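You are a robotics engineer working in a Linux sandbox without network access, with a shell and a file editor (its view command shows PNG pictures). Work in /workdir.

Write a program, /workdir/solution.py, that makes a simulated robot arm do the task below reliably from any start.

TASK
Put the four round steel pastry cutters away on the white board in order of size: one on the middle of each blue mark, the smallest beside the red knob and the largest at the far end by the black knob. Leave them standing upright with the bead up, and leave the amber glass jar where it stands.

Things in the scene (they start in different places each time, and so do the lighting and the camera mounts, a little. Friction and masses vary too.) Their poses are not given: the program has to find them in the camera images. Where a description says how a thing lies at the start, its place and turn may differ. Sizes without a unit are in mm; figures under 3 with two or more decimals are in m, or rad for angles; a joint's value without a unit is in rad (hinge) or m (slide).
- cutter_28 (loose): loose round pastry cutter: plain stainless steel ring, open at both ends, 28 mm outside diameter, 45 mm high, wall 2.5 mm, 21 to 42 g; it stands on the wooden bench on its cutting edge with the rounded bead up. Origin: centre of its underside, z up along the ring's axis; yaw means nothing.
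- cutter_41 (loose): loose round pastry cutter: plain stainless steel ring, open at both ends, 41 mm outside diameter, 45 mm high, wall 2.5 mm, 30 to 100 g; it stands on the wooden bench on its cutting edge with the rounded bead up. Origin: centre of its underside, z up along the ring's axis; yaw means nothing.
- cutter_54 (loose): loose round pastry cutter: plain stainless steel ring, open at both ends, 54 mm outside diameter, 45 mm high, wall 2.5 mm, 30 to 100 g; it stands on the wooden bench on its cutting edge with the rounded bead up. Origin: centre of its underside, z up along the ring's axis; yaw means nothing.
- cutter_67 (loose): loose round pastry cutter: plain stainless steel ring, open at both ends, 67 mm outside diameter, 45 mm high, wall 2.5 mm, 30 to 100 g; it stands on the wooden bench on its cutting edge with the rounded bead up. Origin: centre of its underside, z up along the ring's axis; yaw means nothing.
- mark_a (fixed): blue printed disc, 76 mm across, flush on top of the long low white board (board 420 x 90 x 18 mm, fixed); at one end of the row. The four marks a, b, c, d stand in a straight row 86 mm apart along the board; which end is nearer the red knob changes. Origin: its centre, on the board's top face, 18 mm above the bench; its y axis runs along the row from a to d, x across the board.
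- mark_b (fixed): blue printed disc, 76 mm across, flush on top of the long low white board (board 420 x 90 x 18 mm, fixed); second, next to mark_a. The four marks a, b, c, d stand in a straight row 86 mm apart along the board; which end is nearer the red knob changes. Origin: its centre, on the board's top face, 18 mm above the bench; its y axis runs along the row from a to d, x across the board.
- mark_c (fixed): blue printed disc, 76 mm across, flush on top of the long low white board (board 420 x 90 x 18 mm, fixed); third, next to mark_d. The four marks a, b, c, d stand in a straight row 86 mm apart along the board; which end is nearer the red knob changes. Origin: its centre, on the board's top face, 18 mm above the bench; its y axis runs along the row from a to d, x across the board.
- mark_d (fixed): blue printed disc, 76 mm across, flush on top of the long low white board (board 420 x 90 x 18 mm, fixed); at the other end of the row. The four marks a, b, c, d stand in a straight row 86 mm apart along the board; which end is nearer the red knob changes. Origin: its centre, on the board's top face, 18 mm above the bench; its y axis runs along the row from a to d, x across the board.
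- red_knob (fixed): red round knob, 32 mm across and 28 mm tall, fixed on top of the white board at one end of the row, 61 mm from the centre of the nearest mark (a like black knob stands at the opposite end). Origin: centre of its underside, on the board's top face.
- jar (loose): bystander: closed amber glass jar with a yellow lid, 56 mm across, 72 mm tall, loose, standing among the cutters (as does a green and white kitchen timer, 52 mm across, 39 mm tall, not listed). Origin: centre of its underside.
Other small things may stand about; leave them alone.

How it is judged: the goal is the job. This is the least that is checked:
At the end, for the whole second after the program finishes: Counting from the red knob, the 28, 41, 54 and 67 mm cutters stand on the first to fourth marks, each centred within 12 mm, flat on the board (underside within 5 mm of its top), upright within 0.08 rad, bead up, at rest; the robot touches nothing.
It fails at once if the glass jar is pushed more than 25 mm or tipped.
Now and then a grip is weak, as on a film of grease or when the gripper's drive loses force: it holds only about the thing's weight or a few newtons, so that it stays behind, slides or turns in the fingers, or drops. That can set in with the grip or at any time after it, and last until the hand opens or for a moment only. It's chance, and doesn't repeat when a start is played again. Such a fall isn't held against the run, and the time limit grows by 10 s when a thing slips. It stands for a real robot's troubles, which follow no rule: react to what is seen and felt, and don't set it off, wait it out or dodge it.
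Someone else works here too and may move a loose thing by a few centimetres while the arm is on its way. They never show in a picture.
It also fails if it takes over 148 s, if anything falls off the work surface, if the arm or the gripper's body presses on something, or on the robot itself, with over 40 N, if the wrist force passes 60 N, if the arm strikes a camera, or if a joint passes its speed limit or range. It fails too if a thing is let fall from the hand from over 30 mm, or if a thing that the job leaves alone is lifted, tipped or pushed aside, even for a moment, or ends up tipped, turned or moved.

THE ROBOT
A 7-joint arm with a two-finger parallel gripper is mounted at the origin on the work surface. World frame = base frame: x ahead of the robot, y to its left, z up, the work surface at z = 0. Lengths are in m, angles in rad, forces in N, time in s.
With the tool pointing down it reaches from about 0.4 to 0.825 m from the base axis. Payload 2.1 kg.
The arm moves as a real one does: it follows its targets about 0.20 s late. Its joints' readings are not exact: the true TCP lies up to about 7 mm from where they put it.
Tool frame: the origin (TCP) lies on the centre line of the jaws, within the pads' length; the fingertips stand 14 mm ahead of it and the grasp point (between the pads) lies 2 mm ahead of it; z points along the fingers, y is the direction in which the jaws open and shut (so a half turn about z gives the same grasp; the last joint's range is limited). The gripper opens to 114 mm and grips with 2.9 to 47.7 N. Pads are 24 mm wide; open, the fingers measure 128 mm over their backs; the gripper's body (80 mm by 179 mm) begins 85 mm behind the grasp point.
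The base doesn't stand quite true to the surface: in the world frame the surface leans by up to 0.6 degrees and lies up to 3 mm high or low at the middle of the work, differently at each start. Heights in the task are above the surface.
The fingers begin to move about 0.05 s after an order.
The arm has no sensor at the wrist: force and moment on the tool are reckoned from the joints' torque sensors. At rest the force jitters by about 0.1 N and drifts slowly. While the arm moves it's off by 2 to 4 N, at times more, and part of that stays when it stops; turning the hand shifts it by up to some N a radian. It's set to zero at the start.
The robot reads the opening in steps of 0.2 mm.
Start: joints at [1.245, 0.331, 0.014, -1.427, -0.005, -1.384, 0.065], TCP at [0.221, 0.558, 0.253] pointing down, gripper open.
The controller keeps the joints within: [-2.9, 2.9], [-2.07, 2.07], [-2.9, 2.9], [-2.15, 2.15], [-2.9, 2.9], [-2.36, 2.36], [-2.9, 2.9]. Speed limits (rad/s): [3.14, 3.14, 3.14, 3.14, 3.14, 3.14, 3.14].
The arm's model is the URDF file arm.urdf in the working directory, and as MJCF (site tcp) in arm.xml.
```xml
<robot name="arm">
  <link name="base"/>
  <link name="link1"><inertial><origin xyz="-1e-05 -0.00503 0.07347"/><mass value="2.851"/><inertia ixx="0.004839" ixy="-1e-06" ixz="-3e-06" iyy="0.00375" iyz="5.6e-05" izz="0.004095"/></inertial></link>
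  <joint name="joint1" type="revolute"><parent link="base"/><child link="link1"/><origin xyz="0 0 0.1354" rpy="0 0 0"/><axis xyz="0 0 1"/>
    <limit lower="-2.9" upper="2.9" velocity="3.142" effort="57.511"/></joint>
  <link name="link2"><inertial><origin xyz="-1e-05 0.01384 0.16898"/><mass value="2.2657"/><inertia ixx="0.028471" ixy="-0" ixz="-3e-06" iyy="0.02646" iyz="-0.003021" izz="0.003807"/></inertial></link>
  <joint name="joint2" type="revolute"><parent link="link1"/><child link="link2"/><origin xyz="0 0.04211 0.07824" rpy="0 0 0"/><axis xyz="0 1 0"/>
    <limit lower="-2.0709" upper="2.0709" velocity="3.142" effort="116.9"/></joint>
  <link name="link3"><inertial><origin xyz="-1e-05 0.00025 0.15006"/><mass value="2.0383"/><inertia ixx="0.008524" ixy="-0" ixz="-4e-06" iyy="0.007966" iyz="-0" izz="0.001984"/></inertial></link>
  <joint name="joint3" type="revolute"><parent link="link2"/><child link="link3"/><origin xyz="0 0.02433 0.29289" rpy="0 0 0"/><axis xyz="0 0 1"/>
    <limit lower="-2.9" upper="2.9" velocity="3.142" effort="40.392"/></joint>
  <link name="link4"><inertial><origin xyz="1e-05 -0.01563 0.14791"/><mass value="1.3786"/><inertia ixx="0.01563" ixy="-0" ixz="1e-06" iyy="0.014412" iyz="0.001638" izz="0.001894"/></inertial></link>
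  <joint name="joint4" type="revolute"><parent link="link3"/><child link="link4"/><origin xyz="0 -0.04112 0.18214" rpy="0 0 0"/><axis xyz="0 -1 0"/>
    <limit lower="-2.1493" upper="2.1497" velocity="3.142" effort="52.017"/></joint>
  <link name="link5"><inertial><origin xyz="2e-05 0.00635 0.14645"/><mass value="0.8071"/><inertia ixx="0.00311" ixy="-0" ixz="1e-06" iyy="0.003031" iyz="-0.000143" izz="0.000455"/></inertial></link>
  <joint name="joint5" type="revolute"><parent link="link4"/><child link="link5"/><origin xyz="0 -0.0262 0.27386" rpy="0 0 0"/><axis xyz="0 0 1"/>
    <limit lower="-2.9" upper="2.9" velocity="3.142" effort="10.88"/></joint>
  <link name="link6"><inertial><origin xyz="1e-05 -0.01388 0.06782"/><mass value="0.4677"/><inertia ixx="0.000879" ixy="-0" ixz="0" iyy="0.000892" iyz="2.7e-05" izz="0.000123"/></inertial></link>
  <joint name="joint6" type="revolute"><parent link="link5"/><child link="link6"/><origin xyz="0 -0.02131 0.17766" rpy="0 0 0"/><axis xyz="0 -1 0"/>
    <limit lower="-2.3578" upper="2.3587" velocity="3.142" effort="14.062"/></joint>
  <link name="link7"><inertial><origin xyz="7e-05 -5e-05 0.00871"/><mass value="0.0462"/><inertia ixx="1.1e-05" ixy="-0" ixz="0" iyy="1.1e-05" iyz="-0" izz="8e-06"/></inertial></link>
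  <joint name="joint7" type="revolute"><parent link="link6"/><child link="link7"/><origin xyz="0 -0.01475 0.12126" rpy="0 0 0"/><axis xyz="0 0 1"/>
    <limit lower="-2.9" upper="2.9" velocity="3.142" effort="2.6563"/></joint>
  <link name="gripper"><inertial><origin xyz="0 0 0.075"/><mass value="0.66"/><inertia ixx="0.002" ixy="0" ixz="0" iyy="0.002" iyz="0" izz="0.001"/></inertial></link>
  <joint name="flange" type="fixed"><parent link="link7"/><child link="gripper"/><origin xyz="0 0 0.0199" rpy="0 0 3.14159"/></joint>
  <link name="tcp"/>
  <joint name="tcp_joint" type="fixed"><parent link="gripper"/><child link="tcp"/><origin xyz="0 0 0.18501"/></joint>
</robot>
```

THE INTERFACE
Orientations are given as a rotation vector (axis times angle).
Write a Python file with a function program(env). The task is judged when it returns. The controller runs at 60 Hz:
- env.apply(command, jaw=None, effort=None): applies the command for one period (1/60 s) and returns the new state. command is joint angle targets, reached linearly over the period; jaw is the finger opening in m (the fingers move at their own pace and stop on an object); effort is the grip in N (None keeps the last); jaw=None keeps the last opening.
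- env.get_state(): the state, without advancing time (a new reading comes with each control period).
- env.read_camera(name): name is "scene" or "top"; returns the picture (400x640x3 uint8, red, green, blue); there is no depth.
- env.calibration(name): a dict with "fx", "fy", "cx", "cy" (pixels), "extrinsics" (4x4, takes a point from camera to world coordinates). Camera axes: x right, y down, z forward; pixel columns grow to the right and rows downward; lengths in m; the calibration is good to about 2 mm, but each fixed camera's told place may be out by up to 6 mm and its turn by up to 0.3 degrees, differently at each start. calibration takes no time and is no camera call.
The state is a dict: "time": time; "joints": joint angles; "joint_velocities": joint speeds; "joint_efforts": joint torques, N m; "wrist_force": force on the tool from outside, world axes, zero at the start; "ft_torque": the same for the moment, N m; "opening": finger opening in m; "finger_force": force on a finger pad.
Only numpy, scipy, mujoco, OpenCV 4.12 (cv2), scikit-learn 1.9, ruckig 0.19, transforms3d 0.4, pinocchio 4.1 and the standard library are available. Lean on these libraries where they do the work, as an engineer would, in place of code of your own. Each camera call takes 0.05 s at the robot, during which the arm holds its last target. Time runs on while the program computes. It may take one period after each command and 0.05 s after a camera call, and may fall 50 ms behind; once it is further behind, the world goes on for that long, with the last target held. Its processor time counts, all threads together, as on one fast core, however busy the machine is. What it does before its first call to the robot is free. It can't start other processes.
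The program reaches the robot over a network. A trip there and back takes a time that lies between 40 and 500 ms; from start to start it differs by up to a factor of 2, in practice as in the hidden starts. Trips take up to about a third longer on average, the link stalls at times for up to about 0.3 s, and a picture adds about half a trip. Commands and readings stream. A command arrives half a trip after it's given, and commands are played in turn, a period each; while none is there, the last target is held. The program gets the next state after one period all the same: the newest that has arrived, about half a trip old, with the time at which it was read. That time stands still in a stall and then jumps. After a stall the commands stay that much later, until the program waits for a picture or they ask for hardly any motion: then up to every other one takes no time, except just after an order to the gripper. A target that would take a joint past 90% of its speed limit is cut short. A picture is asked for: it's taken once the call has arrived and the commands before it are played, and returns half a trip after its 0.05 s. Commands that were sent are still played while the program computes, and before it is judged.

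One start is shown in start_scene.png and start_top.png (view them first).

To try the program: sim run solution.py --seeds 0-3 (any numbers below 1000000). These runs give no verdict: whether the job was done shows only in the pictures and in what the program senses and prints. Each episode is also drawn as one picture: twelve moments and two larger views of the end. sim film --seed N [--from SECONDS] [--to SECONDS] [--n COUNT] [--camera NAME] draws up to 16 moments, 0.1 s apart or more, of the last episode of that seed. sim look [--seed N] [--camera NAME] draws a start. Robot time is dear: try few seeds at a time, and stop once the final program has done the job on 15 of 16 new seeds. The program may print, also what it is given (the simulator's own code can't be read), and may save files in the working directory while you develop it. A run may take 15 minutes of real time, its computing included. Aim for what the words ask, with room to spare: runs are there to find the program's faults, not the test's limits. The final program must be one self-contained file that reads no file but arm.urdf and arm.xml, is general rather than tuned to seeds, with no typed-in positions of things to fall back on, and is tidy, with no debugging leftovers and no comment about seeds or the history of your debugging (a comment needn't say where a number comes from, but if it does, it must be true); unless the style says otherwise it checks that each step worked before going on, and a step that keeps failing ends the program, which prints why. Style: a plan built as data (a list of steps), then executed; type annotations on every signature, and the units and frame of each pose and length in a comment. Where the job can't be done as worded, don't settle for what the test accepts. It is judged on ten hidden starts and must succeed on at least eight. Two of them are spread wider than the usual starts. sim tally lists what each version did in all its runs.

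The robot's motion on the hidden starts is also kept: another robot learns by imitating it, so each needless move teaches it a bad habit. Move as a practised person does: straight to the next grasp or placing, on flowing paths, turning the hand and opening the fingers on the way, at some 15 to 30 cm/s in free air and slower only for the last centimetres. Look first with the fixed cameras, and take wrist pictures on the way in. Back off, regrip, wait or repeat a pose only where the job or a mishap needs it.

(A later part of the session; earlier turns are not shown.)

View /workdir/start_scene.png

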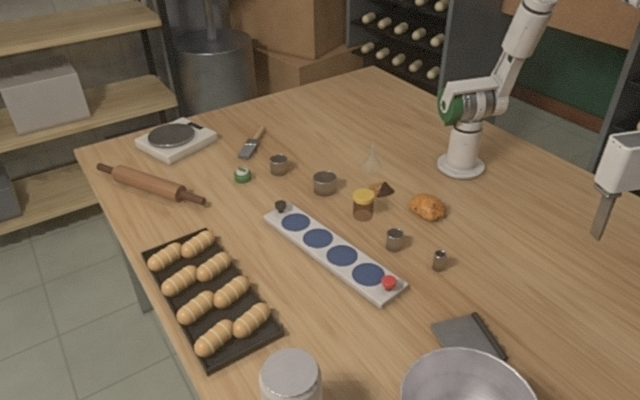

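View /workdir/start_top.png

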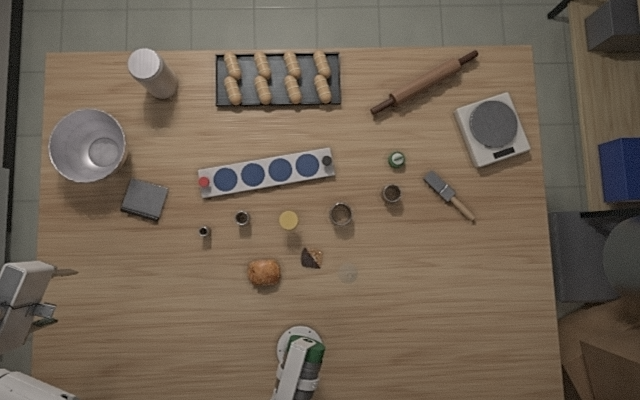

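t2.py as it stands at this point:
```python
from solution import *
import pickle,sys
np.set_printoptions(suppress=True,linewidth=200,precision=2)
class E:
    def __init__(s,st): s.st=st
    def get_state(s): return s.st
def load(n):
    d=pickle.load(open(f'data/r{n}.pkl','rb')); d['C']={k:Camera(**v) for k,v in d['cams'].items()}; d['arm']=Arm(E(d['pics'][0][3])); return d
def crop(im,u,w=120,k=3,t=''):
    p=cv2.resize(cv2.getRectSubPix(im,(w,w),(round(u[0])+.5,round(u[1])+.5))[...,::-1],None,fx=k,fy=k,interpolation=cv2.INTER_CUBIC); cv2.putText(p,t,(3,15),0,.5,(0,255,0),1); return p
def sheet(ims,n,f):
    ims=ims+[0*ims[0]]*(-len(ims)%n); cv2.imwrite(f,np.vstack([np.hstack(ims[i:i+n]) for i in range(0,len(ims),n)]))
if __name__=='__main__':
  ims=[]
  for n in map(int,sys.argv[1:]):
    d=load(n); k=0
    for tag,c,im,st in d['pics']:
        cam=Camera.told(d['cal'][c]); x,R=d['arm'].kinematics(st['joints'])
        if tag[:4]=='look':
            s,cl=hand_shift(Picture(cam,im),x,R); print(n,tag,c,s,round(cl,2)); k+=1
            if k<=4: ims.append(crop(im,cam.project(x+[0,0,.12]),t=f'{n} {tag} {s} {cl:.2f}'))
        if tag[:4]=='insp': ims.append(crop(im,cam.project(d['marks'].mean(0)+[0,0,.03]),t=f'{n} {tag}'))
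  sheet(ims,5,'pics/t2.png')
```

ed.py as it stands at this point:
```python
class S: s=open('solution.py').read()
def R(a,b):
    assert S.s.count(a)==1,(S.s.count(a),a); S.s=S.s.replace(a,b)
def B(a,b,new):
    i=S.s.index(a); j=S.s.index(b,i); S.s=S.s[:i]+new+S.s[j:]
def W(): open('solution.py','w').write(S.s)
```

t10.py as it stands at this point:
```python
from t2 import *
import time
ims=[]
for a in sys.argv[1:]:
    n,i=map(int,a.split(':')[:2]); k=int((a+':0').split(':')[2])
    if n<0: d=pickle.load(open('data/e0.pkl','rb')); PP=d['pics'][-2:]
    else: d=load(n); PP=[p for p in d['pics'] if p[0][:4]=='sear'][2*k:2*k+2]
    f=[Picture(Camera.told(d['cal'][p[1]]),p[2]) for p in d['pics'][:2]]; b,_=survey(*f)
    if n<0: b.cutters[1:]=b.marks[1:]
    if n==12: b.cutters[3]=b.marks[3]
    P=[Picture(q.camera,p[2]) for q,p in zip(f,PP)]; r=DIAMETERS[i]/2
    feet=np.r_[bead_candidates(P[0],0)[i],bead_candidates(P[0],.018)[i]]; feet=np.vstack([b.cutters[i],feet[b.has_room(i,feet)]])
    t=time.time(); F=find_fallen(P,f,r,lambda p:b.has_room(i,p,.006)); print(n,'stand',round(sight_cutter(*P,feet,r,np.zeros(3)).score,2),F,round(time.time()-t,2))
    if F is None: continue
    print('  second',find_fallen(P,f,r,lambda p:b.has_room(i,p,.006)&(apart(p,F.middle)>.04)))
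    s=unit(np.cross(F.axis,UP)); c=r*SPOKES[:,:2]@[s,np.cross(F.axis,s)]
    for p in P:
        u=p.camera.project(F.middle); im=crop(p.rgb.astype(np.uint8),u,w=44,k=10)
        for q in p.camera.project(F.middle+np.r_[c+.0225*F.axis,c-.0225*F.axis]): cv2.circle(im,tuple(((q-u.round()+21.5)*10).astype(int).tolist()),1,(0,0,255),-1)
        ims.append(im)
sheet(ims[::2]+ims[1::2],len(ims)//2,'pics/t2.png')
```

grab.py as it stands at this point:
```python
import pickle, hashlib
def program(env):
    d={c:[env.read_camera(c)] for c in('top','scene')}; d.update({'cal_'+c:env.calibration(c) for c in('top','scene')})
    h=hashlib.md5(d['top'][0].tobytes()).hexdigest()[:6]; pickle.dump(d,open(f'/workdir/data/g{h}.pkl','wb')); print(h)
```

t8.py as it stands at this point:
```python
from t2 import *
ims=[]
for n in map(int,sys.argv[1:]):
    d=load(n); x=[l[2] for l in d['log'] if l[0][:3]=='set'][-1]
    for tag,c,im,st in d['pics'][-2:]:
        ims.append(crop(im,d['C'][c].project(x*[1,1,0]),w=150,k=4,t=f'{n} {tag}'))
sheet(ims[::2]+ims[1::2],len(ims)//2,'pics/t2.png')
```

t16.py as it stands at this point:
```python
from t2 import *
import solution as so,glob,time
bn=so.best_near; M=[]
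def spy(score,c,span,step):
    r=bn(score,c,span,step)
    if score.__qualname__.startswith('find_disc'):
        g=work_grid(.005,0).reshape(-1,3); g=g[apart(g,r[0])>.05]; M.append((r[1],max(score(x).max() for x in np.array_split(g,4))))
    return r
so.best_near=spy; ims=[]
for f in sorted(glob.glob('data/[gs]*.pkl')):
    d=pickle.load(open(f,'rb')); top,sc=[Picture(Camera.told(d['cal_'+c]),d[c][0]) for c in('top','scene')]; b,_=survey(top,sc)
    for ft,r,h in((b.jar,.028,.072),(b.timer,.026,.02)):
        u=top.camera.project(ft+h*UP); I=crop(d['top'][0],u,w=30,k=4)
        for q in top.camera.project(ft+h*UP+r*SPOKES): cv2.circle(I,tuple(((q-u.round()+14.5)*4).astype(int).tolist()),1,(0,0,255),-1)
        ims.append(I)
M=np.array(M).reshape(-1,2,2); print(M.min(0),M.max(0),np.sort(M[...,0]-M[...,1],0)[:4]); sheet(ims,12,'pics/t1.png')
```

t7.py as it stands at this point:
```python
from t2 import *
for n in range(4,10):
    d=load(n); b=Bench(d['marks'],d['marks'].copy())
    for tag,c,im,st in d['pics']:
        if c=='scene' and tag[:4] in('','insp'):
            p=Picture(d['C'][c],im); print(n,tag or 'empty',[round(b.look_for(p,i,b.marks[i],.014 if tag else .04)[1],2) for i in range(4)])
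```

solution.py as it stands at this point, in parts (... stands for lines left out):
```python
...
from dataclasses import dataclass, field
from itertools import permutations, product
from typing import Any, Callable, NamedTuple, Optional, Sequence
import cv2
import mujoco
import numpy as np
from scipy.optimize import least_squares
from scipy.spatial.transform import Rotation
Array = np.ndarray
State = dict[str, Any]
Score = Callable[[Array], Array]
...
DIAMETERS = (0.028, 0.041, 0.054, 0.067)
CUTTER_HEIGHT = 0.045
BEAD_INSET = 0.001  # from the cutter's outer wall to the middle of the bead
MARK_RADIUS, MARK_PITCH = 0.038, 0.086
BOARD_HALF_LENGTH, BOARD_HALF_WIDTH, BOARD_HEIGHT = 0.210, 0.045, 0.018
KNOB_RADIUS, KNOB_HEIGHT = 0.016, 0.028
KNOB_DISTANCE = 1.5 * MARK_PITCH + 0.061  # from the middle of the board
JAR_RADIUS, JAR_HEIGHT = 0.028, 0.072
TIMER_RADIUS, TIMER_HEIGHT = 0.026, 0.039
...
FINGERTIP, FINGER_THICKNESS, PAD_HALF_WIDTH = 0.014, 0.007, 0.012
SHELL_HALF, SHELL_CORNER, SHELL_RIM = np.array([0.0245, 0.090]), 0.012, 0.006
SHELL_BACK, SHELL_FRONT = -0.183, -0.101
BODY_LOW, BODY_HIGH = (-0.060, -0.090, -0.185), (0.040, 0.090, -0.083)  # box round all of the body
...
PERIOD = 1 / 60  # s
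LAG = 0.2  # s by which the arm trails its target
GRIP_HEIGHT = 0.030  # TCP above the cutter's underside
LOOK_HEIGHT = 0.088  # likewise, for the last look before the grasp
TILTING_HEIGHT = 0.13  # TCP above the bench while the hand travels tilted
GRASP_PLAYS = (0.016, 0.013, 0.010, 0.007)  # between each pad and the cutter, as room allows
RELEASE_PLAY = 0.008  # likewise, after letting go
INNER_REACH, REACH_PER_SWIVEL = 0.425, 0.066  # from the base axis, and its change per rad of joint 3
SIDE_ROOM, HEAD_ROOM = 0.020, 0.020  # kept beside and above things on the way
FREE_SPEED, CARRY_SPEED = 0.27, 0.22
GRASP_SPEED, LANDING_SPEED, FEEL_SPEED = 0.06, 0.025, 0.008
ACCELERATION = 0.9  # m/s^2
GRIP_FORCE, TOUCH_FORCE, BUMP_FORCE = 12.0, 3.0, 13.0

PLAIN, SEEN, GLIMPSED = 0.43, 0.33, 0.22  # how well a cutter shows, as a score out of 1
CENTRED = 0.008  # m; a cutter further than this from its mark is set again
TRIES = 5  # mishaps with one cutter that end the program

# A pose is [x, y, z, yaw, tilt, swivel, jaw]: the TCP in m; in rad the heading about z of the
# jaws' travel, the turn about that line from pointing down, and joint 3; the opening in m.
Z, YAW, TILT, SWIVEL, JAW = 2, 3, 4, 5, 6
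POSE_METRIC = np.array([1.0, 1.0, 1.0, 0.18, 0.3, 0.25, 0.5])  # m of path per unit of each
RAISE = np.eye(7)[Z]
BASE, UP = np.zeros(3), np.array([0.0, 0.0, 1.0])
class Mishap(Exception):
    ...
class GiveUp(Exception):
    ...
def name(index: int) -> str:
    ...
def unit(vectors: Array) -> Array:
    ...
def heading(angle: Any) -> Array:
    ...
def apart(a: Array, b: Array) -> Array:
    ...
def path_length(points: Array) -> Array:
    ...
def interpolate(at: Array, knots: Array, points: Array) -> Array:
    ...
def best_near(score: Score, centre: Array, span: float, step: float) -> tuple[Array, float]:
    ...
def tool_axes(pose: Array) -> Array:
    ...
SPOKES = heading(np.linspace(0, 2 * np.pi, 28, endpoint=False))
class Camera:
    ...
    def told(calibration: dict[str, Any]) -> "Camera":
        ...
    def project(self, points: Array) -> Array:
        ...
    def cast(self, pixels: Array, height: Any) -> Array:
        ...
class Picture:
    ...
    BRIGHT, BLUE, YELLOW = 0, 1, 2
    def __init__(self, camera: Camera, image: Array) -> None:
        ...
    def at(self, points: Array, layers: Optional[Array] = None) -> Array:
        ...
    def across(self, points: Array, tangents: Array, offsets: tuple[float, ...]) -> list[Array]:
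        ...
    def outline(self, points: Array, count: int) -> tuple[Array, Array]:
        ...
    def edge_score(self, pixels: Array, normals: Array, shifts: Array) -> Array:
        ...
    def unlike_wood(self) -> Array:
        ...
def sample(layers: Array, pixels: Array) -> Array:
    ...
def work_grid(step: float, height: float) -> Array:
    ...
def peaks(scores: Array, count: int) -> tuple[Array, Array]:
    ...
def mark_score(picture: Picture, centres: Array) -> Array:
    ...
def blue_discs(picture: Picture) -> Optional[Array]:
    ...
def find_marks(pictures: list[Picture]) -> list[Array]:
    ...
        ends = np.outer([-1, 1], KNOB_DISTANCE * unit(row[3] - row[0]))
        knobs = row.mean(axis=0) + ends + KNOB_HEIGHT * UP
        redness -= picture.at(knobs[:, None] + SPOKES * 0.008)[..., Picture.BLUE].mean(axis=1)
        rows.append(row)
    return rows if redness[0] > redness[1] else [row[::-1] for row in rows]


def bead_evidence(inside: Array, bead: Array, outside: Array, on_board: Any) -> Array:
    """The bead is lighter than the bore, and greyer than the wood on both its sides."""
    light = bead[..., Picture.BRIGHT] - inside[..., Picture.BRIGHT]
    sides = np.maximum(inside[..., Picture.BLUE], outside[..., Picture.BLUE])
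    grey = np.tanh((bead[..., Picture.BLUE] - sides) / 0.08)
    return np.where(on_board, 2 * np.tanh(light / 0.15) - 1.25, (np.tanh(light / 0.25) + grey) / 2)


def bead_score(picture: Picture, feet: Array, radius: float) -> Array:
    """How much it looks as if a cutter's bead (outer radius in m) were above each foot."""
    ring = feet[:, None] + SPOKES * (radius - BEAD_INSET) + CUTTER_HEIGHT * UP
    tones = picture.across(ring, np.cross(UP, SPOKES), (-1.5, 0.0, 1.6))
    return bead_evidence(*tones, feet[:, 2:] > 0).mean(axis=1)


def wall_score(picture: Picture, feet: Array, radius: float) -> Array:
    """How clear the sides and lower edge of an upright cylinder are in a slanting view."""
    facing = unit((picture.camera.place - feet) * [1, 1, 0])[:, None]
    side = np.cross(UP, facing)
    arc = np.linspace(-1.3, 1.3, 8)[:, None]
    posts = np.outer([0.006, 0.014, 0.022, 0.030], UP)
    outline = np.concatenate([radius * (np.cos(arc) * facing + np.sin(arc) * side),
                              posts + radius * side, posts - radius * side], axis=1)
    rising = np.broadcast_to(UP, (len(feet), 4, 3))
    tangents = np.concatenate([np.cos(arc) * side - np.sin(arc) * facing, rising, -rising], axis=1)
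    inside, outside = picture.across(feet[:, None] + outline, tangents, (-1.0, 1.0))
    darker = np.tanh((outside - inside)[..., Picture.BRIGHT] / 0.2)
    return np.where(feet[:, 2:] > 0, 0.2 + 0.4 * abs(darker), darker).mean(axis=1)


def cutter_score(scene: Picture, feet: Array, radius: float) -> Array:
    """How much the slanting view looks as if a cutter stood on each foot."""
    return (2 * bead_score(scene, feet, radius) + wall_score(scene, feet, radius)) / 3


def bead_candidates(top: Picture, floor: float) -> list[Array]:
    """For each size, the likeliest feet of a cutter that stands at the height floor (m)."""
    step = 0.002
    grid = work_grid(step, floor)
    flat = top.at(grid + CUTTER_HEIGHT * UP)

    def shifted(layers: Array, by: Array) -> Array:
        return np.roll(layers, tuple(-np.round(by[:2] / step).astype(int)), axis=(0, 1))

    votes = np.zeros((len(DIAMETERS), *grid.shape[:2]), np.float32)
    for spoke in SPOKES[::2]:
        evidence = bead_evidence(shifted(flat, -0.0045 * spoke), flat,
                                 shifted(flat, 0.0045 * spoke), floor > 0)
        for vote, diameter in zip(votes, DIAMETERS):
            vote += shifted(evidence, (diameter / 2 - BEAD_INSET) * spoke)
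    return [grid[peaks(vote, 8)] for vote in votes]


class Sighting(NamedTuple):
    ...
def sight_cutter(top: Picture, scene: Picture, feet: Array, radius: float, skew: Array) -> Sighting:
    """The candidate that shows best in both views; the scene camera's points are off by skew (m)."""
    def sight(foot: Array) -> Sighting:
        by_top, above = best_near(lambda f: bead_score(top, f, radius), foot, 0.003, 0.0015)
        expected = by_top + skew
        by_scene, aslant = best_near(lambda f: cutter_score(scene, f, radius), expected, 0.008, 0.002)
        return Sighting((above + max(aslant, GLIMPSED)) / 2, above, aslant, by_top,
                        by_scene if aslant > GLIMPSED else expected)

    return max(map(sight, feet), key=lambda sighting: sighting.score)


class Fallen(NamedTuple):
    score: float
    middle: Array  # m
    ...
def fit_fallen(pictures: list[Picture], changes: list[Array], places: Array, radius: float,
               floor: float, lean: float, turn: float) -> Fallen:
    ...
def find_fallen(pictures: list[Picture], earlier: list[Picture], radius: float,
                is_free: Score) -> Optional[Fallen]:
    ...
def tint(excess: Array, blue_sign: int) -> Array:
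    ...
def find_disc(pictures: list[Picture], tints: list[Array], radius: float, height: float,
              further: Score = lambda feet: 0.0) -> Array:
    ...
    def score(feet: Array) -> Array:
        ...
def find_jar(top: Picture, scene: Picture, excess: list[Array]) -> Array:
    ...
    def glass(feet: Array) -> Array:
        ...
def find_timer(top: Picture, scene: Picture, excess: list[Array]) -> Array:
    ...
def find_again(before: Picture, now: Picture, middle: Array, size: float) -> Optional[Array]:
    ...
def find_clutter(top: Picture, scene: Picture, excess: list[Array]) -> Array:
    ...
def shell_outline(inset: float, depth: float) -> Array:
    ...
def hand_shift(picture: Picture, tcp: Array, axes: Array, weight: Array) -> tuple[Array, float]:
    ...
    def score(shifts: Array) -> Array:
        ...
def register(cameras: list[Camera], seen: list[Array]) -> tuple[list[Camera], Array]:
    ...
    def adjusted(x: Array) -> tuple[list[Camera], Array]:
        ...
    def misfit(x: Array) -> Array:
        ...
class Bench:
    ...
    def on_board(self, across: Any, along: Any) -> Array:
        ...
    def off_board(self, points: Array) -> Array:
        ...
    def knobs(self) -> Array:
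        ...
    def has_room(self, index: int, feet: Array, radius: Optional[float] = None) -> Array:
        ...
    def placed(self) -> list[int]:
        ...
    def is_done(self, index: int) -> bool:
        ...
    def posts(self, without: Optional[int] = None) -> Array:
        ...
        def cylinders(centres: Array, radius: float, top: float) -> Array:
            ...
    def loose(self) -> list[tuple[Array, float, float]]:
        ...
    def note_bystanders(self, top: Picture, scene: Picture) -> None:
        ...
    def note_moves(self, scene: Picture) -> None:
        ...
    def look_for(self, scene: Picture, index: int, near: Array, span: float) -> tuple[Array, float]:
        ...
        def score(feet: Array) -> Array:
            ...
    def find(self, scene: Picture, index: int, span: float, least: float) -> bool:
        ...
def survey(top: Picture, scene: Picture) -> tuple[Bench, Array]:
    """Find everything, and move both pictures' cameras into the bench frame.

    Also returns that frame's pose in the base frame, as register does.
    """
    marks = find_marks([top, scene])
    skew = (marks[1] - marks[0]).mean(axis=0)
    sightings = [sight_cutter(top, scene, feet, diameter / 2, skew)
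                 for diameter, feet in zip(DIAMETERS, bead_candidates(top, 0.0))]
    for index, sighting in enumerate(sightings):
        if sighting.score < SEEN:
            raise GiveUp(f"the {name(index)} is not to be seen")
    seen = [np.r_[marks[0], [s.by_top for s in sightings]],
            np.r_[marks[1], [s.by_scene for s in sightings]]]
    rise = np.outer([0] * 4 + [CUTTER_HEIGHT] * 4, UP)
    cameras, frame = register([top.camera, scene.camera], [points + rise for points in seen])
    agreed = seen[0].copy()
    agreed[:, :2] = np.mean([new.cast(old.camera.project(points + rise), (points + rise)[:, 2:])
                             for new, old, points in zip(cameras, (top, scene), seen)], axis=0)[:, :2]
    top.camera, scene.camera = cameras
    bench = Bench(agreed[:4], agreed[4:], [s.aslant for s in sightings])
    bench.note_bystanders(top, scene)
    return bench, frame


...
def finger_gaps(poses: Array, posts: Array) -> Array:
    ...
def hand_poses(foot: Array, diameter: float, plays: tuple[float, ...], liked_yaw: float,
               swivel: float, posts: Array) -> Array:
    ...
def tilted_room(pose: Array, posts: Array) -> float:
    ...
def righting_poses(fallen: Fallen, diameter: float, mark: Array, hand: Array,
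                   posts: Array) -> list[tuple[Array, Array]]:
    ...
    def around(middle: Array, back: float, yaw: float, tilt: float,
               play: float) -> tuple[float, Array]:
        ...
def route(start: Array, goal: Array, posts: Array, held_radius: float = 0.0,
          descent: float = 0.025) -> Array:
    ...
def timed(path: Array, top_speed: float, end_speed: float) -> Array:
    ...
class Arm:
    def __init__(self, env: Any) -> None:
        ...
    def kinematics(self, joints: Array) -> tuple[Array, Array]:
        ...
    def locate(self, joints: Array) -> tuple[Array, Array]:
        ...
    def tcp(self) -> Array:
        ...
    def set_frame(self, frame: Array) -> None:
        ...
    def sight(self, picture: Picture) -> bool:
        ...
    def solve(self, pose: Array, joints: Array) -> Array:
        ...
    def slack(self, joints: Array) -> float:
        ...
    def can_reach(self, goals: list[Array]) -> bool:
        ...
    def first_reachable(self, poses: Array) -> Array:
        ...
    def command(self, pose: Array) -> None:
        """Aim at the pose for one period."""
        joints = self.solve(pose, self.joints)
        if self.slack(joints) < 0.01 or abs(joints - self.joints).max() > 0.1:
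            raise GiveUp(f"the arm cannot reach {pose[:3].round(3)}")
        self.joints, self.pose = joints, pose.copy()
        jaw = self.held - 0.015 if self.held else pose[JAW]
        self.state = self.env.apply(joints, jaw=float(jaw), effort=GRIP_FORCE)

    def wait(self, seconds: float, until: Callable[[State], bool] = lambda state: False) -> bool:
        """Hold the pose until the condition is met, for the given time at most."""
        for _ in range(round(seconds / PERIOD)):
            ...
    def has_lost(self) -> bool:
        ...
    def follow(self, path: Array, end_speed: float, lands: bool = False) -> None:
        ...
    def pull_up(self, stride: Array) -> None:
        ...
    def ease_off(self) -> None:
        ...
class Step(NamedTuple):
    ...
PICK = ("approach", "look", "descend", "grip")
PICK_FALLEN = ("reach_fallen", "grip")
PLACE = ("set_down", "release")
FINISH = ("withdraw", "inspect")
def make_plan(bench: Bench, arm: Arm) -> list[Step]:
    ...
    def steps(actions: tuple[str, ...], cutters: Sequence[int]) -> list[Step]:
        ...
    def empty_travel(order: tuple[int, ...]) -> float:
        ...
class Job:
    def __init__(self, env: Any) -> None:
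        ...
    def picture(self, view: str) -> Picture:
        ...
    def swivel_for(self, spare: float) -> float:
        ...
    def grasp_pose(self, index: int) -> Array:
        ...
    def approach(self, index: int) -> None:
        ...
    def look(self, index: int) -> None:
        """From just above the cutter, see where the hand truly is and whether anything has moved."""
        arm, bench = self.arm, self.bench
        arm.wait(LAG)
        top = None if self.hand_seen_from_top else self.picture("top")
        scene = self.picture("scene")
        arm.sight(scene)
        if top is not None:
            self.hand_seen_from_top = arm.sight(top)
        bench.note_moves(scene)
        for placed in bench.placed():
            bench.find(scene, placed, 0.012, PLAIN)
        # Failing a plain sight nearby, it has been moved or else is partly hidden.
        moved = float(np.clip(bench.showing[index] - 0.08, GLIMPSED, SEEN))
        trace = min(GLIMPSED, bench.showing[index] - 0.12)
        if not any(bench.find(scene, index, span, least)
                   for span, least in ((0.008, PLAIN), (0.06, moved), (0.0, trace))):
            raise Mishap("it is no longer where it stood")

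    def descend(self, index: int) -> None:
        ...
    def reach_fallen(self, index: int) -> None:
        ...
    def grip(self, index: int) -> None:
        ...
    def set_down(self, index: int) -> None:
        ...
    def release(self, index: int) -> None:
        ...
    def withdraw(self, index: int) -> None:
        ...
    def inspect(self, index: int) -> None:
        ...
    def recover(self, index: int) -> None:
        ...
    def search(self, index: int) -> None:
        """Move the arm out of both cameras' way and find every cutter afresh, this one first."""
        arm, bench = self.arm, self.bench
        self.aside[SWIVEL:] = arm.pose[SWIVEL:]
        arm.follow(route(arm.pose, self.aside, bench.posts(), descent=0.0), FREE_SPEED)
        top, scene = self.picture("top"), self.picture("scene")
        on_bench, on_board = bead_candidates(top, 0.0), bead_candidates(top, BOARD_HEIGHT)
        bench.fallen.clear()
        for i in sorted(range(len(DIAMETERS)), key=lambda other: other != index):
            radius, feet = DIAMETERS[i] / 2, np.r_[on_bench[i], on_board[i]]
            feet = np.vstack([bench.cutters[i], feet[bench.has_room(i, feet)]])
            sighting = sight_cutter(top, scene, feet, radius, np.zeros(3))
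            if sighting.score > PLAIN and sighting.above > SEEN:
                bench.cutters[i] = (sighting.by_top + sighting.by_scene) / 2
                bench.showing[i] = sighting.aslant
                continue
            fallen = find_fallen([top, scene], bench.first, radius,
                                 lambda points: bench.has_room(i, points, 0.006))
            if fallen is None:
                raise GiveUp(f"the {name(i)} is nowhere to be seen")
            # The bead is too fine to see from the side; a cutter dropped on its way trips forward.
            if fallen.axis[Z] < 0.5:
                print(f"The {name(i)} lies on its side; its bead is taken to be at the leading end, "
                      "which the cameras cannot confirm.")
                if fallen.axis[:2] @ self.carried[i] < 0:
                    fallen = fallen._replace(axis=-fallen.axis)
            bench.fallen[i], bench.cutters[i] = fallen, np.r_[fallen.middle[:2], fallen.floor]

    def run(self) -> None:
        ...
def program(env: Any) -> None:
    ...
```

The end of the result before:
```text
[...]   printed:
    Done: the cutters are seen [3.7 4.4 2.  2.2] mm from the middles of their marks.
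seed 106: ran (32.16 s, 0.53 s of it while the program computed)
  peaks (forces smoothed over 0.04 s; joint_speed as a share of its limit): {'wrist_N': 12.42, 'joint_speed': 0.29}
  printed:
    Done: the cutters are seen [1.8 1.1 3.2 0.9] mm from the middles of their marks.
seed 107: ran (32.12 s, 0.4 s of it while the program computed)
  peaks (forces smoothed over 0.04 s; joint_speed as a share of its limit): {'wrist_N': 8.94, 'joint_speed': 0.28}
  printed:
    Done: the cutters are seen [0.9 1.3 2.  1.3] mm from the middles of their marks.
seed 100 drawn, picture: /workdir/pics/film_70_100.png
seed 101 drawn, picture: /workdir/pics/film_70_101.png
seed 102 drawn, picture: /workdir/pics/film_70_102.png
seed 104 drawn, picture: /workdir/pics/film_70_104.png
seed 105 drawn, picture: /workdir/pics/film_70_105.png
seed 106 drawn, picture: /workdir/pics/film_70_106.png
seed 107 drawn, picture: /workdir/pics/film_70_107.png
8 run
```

```bash
cd /workdir; sim run grab.py --seeds 103 | grep -E "^seed|^    [0-9a-f]{6}" | cut -c1-10 | paste - - >> g.txt; cat > t17.py <<'E'
from t2 import *
h=open('g.txt').read().split()[-1]; d=pickle.load(open(f'data/g{h}.pkl','rb')); top,sc=[Picture(Camera.told(d['cal_'+c]),d[c][0]) for c in('top','scene')]
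m=find_marks([top,sc]); skew=(m[1]-m[0]).mean(0); print(skew*1e3)
for D,F in zip(DIAMETERS,bead_candidates(top,0)):
    print(D,sight_cutter(top,sc,F,D/2,skew))
print(F)
sheet([cv2.resize(d[c][0][80:340,120:560,::-1],None,fx=3,fy=3,interpolation=cv2.INTER_CUBIC) for c in('top','scene')],1,'pics/t2.png')
d=load(24); L=d['log']; v=[abs(l[3]['joint_velocities']).max() for l in L]; l=L[int(np.argmax(v))]; print(l[0],l[1],l[3]['joints'],l[3]['joint_velocities'])
E
python3 t17.py
```

View /workdir/pics/t2.png

```text
[-2.07 -8.32  0.  ]
0.028 Sighting(score=0.6300390660762787, above=0.5170528292655945, aslant=0.7430253028869629, by_top=array([0.33, 0.34, 0.  ]), by_scene=array([0.33, 0.33, 0.  ]))
0.041 Sighting(score=0.6636622250080109, above=0.6900850534439087, aslant=0.637239396572113, by_top=array([ 0.42, -0.15,  0.  ]), by_scene=array([ 0.42, -0.15,  0.  ]))
0.054 Sighting(score=0.5221071988344193, above=0.49766215682029724, aslant=0.5465522408485413, by_top=array([0.43, 0.17, 0.  ]), by_scene=array([0.42, 0.16, 0.  ]))
0.067 Sighting(score=0.2514982974529266, above=0.28299659490585327, aslant=0.1942266970872879, by_top=array([0.42, 0.16, 0.  ]), by_scene=array([0.42, 0.15, 0.  ]))
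[[ 0.77 -0.09  0.  ]
 [ 0.42  0.16  0.  ]
 [ 0.78  0.1   0.  ]
 [ 0.82 -0.12  0.  ]
 [ 0.78  0.19  0.  ]
 [ 0.79  0.23  0.  ]
 [ 0.28 -0.05  0.  ]
 [ 0.78  0.24  0.  ]]
set_down0 [ 0.63 -0.04  0.14 -1.12  0.91 -0.18  0.03] [ 0.06  0.18 -0.18 -2.02  0.66 -0.41 -0.88] [-0.5   0.02 -0.01 -0.1   2.22  0.05 -2.9 ]
```

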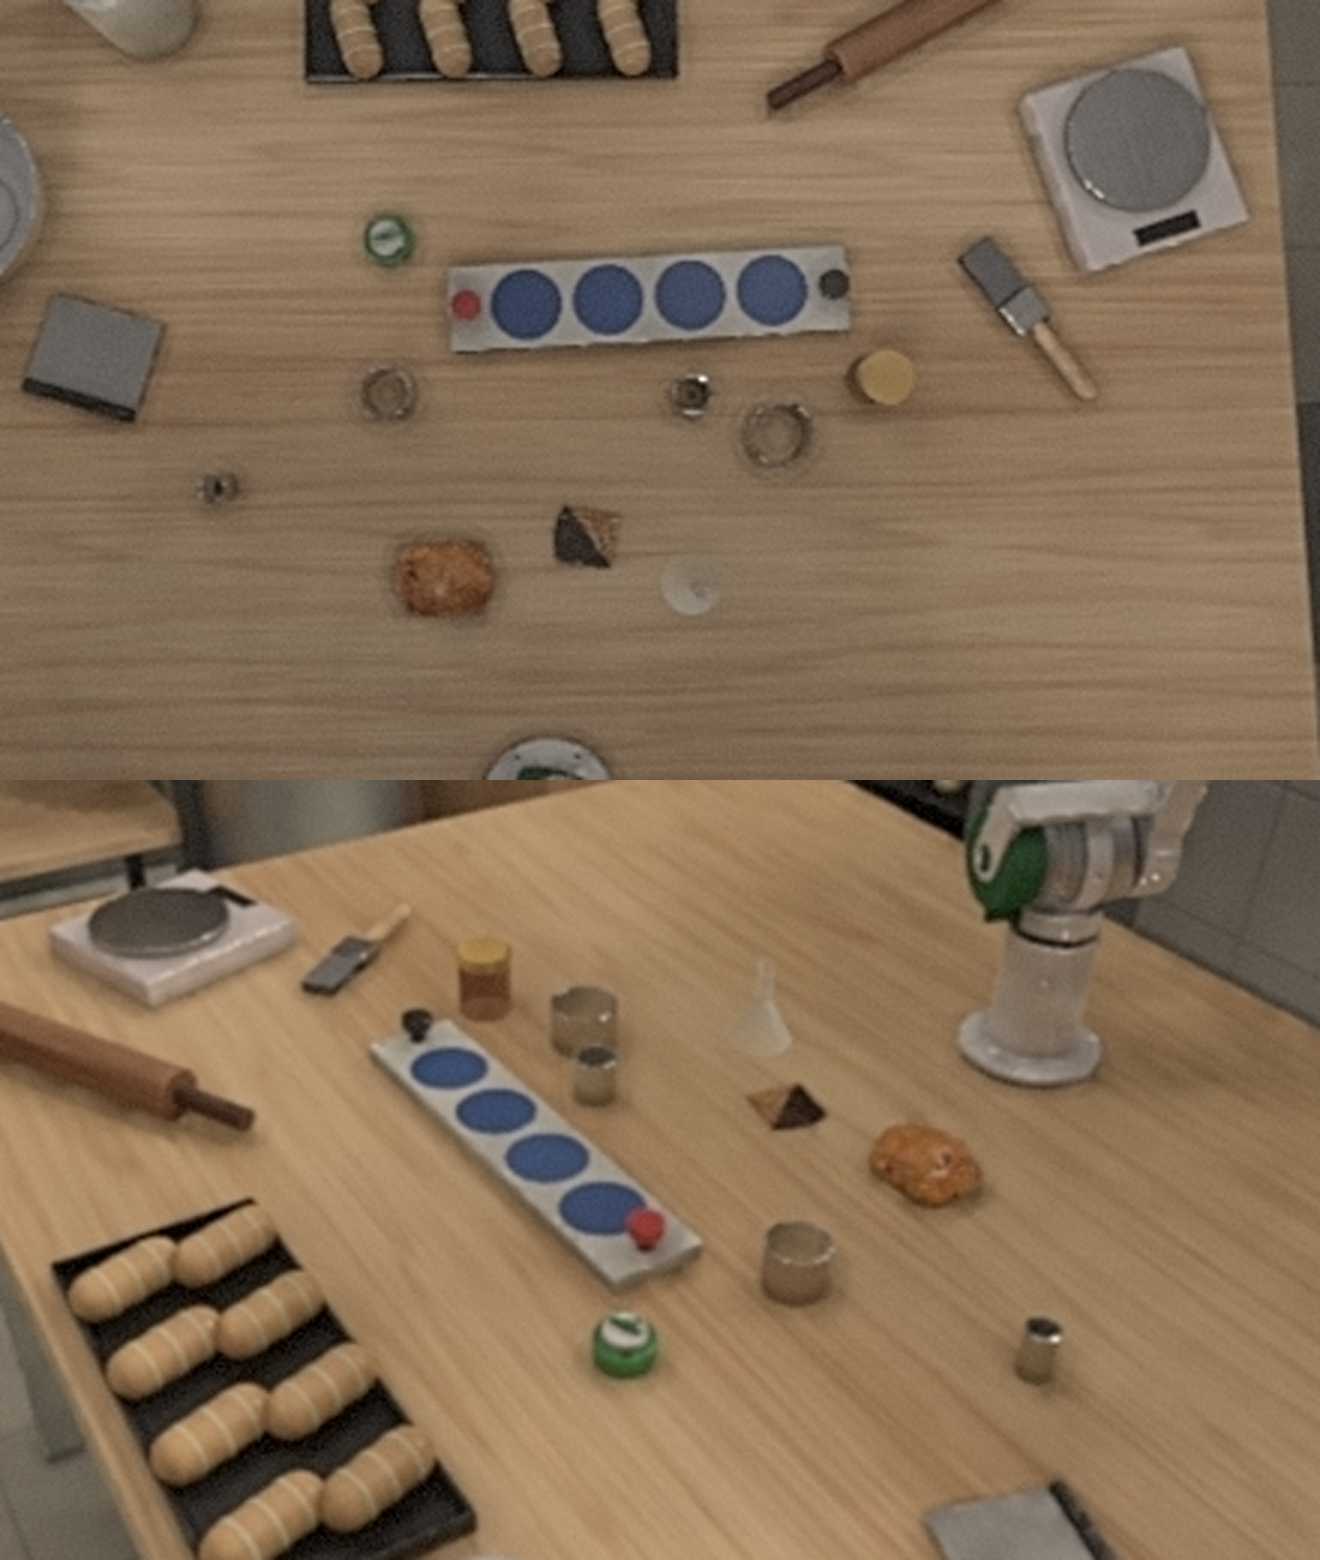

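```bash
cd /workdir; cat > t18.py <<'E'
from t2 import *
G={l.split()[1][:-1]:l.split()[-1] for l in open('g.txt')}
for s in('103','22','27','33','20'):
    d=pickle.load(open(f'data/g{G[s]}.pkl','rb')); top,sc=[Picture(Camera.told(d['cal_'+c]),d[c][0]) for c in('top','scene')]
    m=find_marks([top,sc]); skew=(m[1]-m[0]).mean(0); C=bead_candidates(top,0)
    if s=='103': C[3]=(top.camera.cast(np.array([778/3+120-.33,433/3+80-.33]),.045)*[1,1,0])[None]
    for i in((0,2,3) if s=='103' else(3,)):
        r=DIAMETERS[i]/2; S=sight_cutter(top,sc,C[i],r,skew); print(s,i,round(S.above,2),round(S.aslant,2),'wall',wall_score(sc,S.by_scene[None],r))
        for p,f in((top,S.by_top),(sc,S.by_scene)):
            T=np.array(p.across(f[None,None]+SPOKES*(r-.001)+.045*UP,np.cross(UP,SPOKES),(-3,-2,-1.5,-1,0,1,1.6,2,3,4))).mean((1,2)); T-=T[-1]; print('   ',T[:,0],T[:,1])
E
python3 t18.py
```

```text
103 0 0.52 0.74 wall [0.77]
    [-0.47 -0.47 -0.39 -0.27 -0.09 -0.04 -0.04 -0.04 -0.04  0.  ] [-0.03 -0.02  0.01  0.04  0.08  0.06  0.04  0.03 -0.    0.  ]
    [-0.99 -0.85 -0.64 -0.39 -0.    0.08  0.06  0.03 -0.    0.  ] [0.03 0.01 0.04 0.09 0.15 0.13 0.09 0.06 0.02 0.  ]
103 2 0.5 0.55 wall [0.73]
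    [-0.3  -0.3  -0.25 -0.18 -0.05 -0.09 -0.1  -0.1  -0.05  0.  ] [-0.02 -0.    0.02  0.05  0.08  0.04  0.02  0.01 -0.    0.  ]
    [-0.21 -0.21 -0.19 -0.15  0.01  0.07  0.04  0.02  0.    0.  ] [0.05 0.04 0.05 0.06 0.1  0.1  0.07 0.05 0.02 0.  ]
103 3 0.28 0.43 wall [0.59]
    [-0.29 -0.26 -0.22 -0.16 -0.08 -0.07 -0.07 -0.06 -0.03  0.  ] [-0.03 -0.01  0.01  0.03  0.05  0.03  0.02  0.01  0.    0.  ]
    [-0.26 -0.27 -0.24 -0.19 -0.05  0.02  0.01  0.01  0.    0.  ] [0.07 0.05 0.05 0.05 0.08 0.07 0.05 0.04 0.02 0.  ]
22 3 0.71 0.34 wall [0.44]
    [-0.46 -0.41 -0.27 -0.08  0.17  0.09  0.   -0.04 -0.03  0.  ] [-0.    0.02  0.06  0.1   0.14  0.1   0.06  0.04  0.01  0.  ]
    [-0.25 -0.22 -0.18 -0.12 -0.02  0.   -0.   -0.   -0.    0.  ] [0.09 0.09 0.1  0.1  0.1  0.08 0.05 0.04 0.02 0.  ]
27 3 0.83 0.44 wall [0.53]
    [-0.57 -0.58 -0.41 -0.14  0.18  0.04 -0.06 -0.08 -0.03  0.  ] [-0.05 -0.04  0.03  0.11  0.18  0.11  0.06  0.03  0.01  0.  ]
    [-0.36 -0.35 -0.29 -0.19 -0.    0.04  0.03  0.02  0.01  0.  ] [0.17 0.14 0.13 0.14 0.14 0.1  0.07 0.05 0.02 0.  ]
33 3 0.67 0.59 wall [0.75]
    [-0.33 -0.36 -0.31 -0.19 -0.   -0.06 -0.11 -0.11 -0.05  0.  ] [-0.    0.01  0.03  0.08  0.12  0.07  0.03  0.02  0.    0.  ]
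    [-0.38 -0.38 -0.33 -0.25 -0.04  0.04  0.03  0.02  0.    0.  ] [0.09 0.07 0.06 0.07 0.1  0.09 0.06 0.05 0.02 0.  ]
20 3 0.73 0.7 wall [0.66]
    [-0.38 -0.38 -0.27 -0.09  0.14  0.03 -0.06 -0.08 -0.05  0.  ] [-0.03 -0.01  0.04  0.09  0.14  0.09  0.04  0.02  0.    0.  ]
    [-0.66 -0.56 -0.37 -0.16  0.1   0.08  0.04  0.02  0.    0.  ] [0.09 0.1  0.13 0.17 0.18 0.13 0.09 0.06 0.02 0.  ]
```

```bash
cd /workdir; cat > p13.py <<'E'
from ed import *
R("peaks(vote, 8)","peaks(vote, 80)")
R('''    return max(map(sight, feet), key=lambda sighting: sighting.score)''','''    nudges = np.array(list(product(*[np.linspace(-0.005, 0.005, 5)] * 2, [0.0])))
    nearby = cutter_score(scene, (feet[:, None] + skew + nudges).reshape(-1, 3), radius)
    rough = bead_score(top, feet, radius) + nearby.reshape(len(feet), -1).max(axis=1)
    return max(map(sight, feet[np.argsort(-rough)[:4]]), key=lambda sighting: sighting.score)''')
R('''        """Aim at the pose for one period."""
        joints = self.solve(pose, self.joints)
        if self.slack(joints) < 0.01 or abs(joints - self.joints).max() > 0.1:''','''        """Aim at the pose, in one period or as many as keep the joints to JOINT_SPEED."""
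        joints = self.solve(pose, self.joints)
        periods = int(abs(joints - self.joints).max() / (JOINT_SPEED * PERIOD)) + 1
        if self.slack(joints) < 0.01 or periods > 10:''')
B("        self.joints, self.pose = joints, pose.copy()","    def wait(",'''        jaw = self.held - 0.015 if self.held else pose[JAW]
        for target in np.linspace(self.joints, joints, periods + 1)[1:]:
            self.state = self.env.apply(target, jaw=float(jaw), effort=GRIP_FORCE)
        self.joints, self.pose = joints, pose.copy()

''')
R("ACCELERATION = 0.9  # m/s^2\n","ACCELERATION = 0.9  # m/s^2\nJOINT_SPEED = 1.9  # rad/s\n")
W()
E
python3 p13.py; cat > t19.py <<'E'
from t2 import *
import solution as so,glob
from multiprocessing import Pool
cv2.setNumThreads(1)
DD=[]
for f in sorted(glob.glob('data/[gs]*.pkl')):
    d=pickle.load(open(f,'rb')); top,sc=[Picture(Camera.told(d['cal_'+c]),d[c][0]) for c in('top','scene')]; b,_=survey(top,sc); DD.append((top,sc,b,bead_candidates(top,0)))
def ev(v):
    li,ci,co,kl,kg,mix=v
    def bs(p,feet,r):
        a,b,m,o=p.across(feet[:,None]+SPOKES*(r-.001)+.045*UP,np.cross(UP,SPOKES),(-li,-ci,0,co))
        g=(1-mix)*np.tanh((m[...,1]-np.maximum(b[...,1],o[...,1]))/kg)+mix*np.tanh((m[...,1]-o[...,1])/kg)
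        return (np.tanh((m[...,0]-a[...,0])/kl)+g).mean(1)/2
    so.bead_score=bs; O=[]
    for top,sc,b,C in DD:
        for i,D in enumerate(DIAMETERS):
            f=b.cutters[i]; T=sight_cutter(top,sc,f[None],D/2,BASE); F=sight_cutter(top,sc,C[i][apart(C[i],f)>.015],D/2,BASE)
            w=best_near(lambda x:cutter_score(sc,x,D/2)*b.has_room(i,x)*(apart(x,f)>.014),f,.06,.003)[1]
            O.append((T.score,F.score,T.score-F.score,T.above,T.aslant,w,T.aslant-w))
    O=np.array(O); return f'{v} min {O.min(0)} p5 {np.quantile(O,.05,0)} max {O.max(0)[[1,5]]}'
for r in Pool(4).map(ev,[(1.5,1.5,1.6,.25,.08,0),(2,2,2.5,.25,.08,0),(2,2,2.5,.18,.08,0),(2,2,2.5,.18,.06,0),(1.5,1.5,2.5,.15,.06,0),(1.5,1.5,1.6,.15,.05,0),(2,2,2.5,.18,.08,.4),(1.5,2.5,2.5,.15,.08,.3)]): print(r)
E
OMP_NUM_THREADS=1 python3 t19.py
```

```text
(1.5, 1.5, 1.6, 0.25, 0.08, 0) min [0.36 0.19 0.11 0.28 0.3  0.07 0.11] p5 [0.57 0.23 0.28 0.56 0.43 0.11 0.29] max [0.44 0.3 ]
(2, 2, 2.5, 0.25, 0.08, 0) min [0.41 0.24 0.12 0.35 0.29 0.08 0.06] p5 [0.61 0.27 0.28 0.63 0.41 0.12 0.26] max [0.49 0.34]
(2, 2, 2.5, 0.18, 0.08, 0) min [0.44 0.27 0.12 0.37 0.32 0.1  0.06] p5 [0.64 0.28 0.28 0.65 0.44 0.13 0.26] max [0.51 0.38]
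(2, 2, 2.5, 0.18, 0.06, 0) min [0.46 0.26 0.13 0.39 0.29 0.09 0.04] p5 [0.65 0.28 0.3  0.68 0.42 0.13 0.25] max [0.52 0.38]
(1.5, 1.5, 2.5, 0.15, 0.06, 0) min [0.48 0.25 0.16 0.4  0.31 0.09 0.07] p5 [0.66 0.28 0.32 0.67 0.47 0.11 0.3 ] max [0.5  0.37]
(1.5, 1.5, 1.6, 0.15, 0.05, 0) min [0.43 0.23 0.14 0.36 0.3  0.09 0.1 ] p5 [0.64 0.26 0.32 0.64 0.46 0.11 0.31] max [0.49 0.37]
(2, 2, 2.5, 0.18, 0.08, 0.4) min [0.47 0.3  0.09 0.41 0.47 0.12 0.23] p5 [0.68 0.35 0.26 0.67 0.56 0.16 0.34] max [0.54 0.38]
(1.5, 2.5, 2.5, 0.15, 0.08, 0.3) min [0.46 0.26 0.12 0.4  0.42 0.11 0.17] p5 [0.67 0.31 0.28 0.69 0.51 0.14 0.32] max [0.52 0.37]
```

```bash
cd /workdir; cat > p14.py <<'E'
from ed import *
B("def bead_evidence(","def wall_score(",'''def bead_evidence(inside: Array, bead: Array, outside: Array, on_board: Any,
                  slanting: bool = False) -> Array:
    """The bead is lighter than the bore and, on the bench, greyer than the wood beside it."""
    light = np.tanh((bead - inside)[..., Picture.BRIGHT] / 0.16)
    over_inside, over_outside = (np.tanh((bead - side)[..., Picture.BLUE] / 0.07)
                                 for side in (inside, outside))
    grey = np.minimum(over_inside, over_outside)
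    if slanting:  # the bore shows steel rather than wood
        grey = 0.6 * grey + 0.4 * over_outside
    return np.where(on_board, 2 * light - 1.15, (light + grey) / 2)


def bead_score(picture: Picture, feet: Array, radius: float, slanting: bool = False) -> Array:
    """How much it looks as if a cutter's bead (outer radius in m) were above each foot."""
    ring = feet[:, None] + SPOKES * (radius - BEAD_INSET) + CUTTER_HEIGHT * UP
    tones = picture.across(ring, np.cross(UP, SPOKES), (-1.5, 0.0, 2.5))
    return bead_evidence(*tones, feet[:, 2:] > 0, slanting).mean(axis=1)


''')
R("2 * bead_score(scene, feet, radius)","2 * bead_score(scene, feet, radius, slanting=True)")
R("shifted(flat, 0.0045 * spoke)","shifted(flat, 0.0075 * spoke)")
R("0.43, 0.33, 0.22","0.50, 0.40, 0.28")
R("(above + max(aslant, GLIMPSED)) / 2","(above + max(aslant, 0.15)) / 2")
B("    sightings = [sight_cutter(top","    seen = [np.r_",'''    candidates = bead_candidates(top, 0.0)
    sightings = [sight_cutter(top, scene, feet, diameter / 2, skew)
                 for diameter, feet in zip(DIAMETERS, candidates)]
    # The plainest cutters claim their places first; none stands on the board or in another.
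    bench = Bench(marks[0], np.zeros((len(DIAMETERS), 3)), [])
    for index in np.argsort([-sighting.score for sighting in sightings]):
        if not bench.has_room(index, sightings[index].by_top[None])[0]:
            feet = candidates[index][bench.has_room(index, candidates[index])]
            sightings[index] = sight_cutter(top, scene, feet, DIAMETERS[index] / 2, skew)
        if sightings[index].score < SEEN:
            raise GiveUp(f"the {name(index)} is not to be seen")
        bench.cutters[index] = sightings[index].by_top
''')
R('''            if sighting.score > PLAIN and sighting.above > SEEN:''','''            unmoved = np.linalg.norm(sighting.by_top - bench.cutters[i]) < 0.004
            if min(sighting.score, sighting.above + 0.1) > (SEEN if unmoved else PLAIN):''')
R("bench.showing[index] - 0.08","bench.showing[index] - 0.1")
W()
E
python3 p14.py; sed -i 's/so.bead_score=bs; //; s/^for r in Pool.*/print(ev([0]*6))/; s/C\[i\]\[apart(C\[i\],f)>.015\]/C[i][(apart(C[i],f)>.015)\&b.has_room(i,C[i])]/' t19.py; echo "
import time;t=time.process_time();survey(top,sc);print(time.process_time()-t)" >> t19.py; OMP_NUM_THREADS=1 python3 t19.py; python3 t10.py 10:1 11:0 12:1 -1:0 15:2 15:0:1 14:1 16:3 17:0 18:1| grep stand | cut -c1-60; sed -i "s/d\['marks'\].copy())/d['marks'].copy(),[])/; s/range(4,10)/(4,6,7,8,20,21,22)/" t7.py; python3 t7.py
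```

```text
[0, 0, 0, 0, 0, 0] min [0.47 0.17 0.23 0.38 0.48 0.13 0.24] p5 [0.69 0.21 0.38 0.65 0.58 0.16 0.37] max [0.44 0.36]
0.6331067899999994
10 stand 0.33 Fallen(score=0.42756762496847833, middle=array
11 stand 0.34 Fallen(score=0.5493660606431491, middle=array(
12 stand 0.36 Fallen(score=0.6259520093012996, middle=array(
-1 stand 0.42 Fallen(score=0.5459511949875573, middle=array(
15 stand 0.22 Fallen(score=0.6612285747019012, middle=array(
15 stand 0.35 Fallen(score=0.5695678247604796, middle=array(
14 stand 0.34 Fallen(score=0.5920111850761023, middle=array(
16 stand 0.23 Fallen(score=0.6185963749735803, middle=array(
17 stand 0.44 Fallen(score=0.5367594988119078, middle=array(
18 stand 0.31 Fallen(score=0.6944096353442041, middle=array(
4 empty [0.47, 0.04, -0.0, -0.0]
4 inspect2 [0.71, 0.72, 0.66, 0.7]
6 empty [0.51, -0.06, -0.0, -0.0]
6 inspect2 [0.73, 0.7, 0.66, 0.68]
7 empty [0.24, 0.05, -0.0, 0.27]
7 inspect3 [0.66, 0.63, 0.54, 0.57]
8 empty [0.24, -0.08, -0.0, -0.0]
8 inspect3 [0.69, 0.69, 0.58, 0.69]
20 empty [0.4, -0.03, -0.0, -0.0]
20 inspect3 [0.67, 0.7, 0.69, 0.7]
21 empty [-0.0, -0.08, -0.0, -0.0]
21 inspect0 [0.69, 0.58, 0.56, 0.52]
22 empty [-0.0, -0.1, -0.0, -0.0]
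22 inspect0 [0.73, 0.68, 0.59, 0.69]
```

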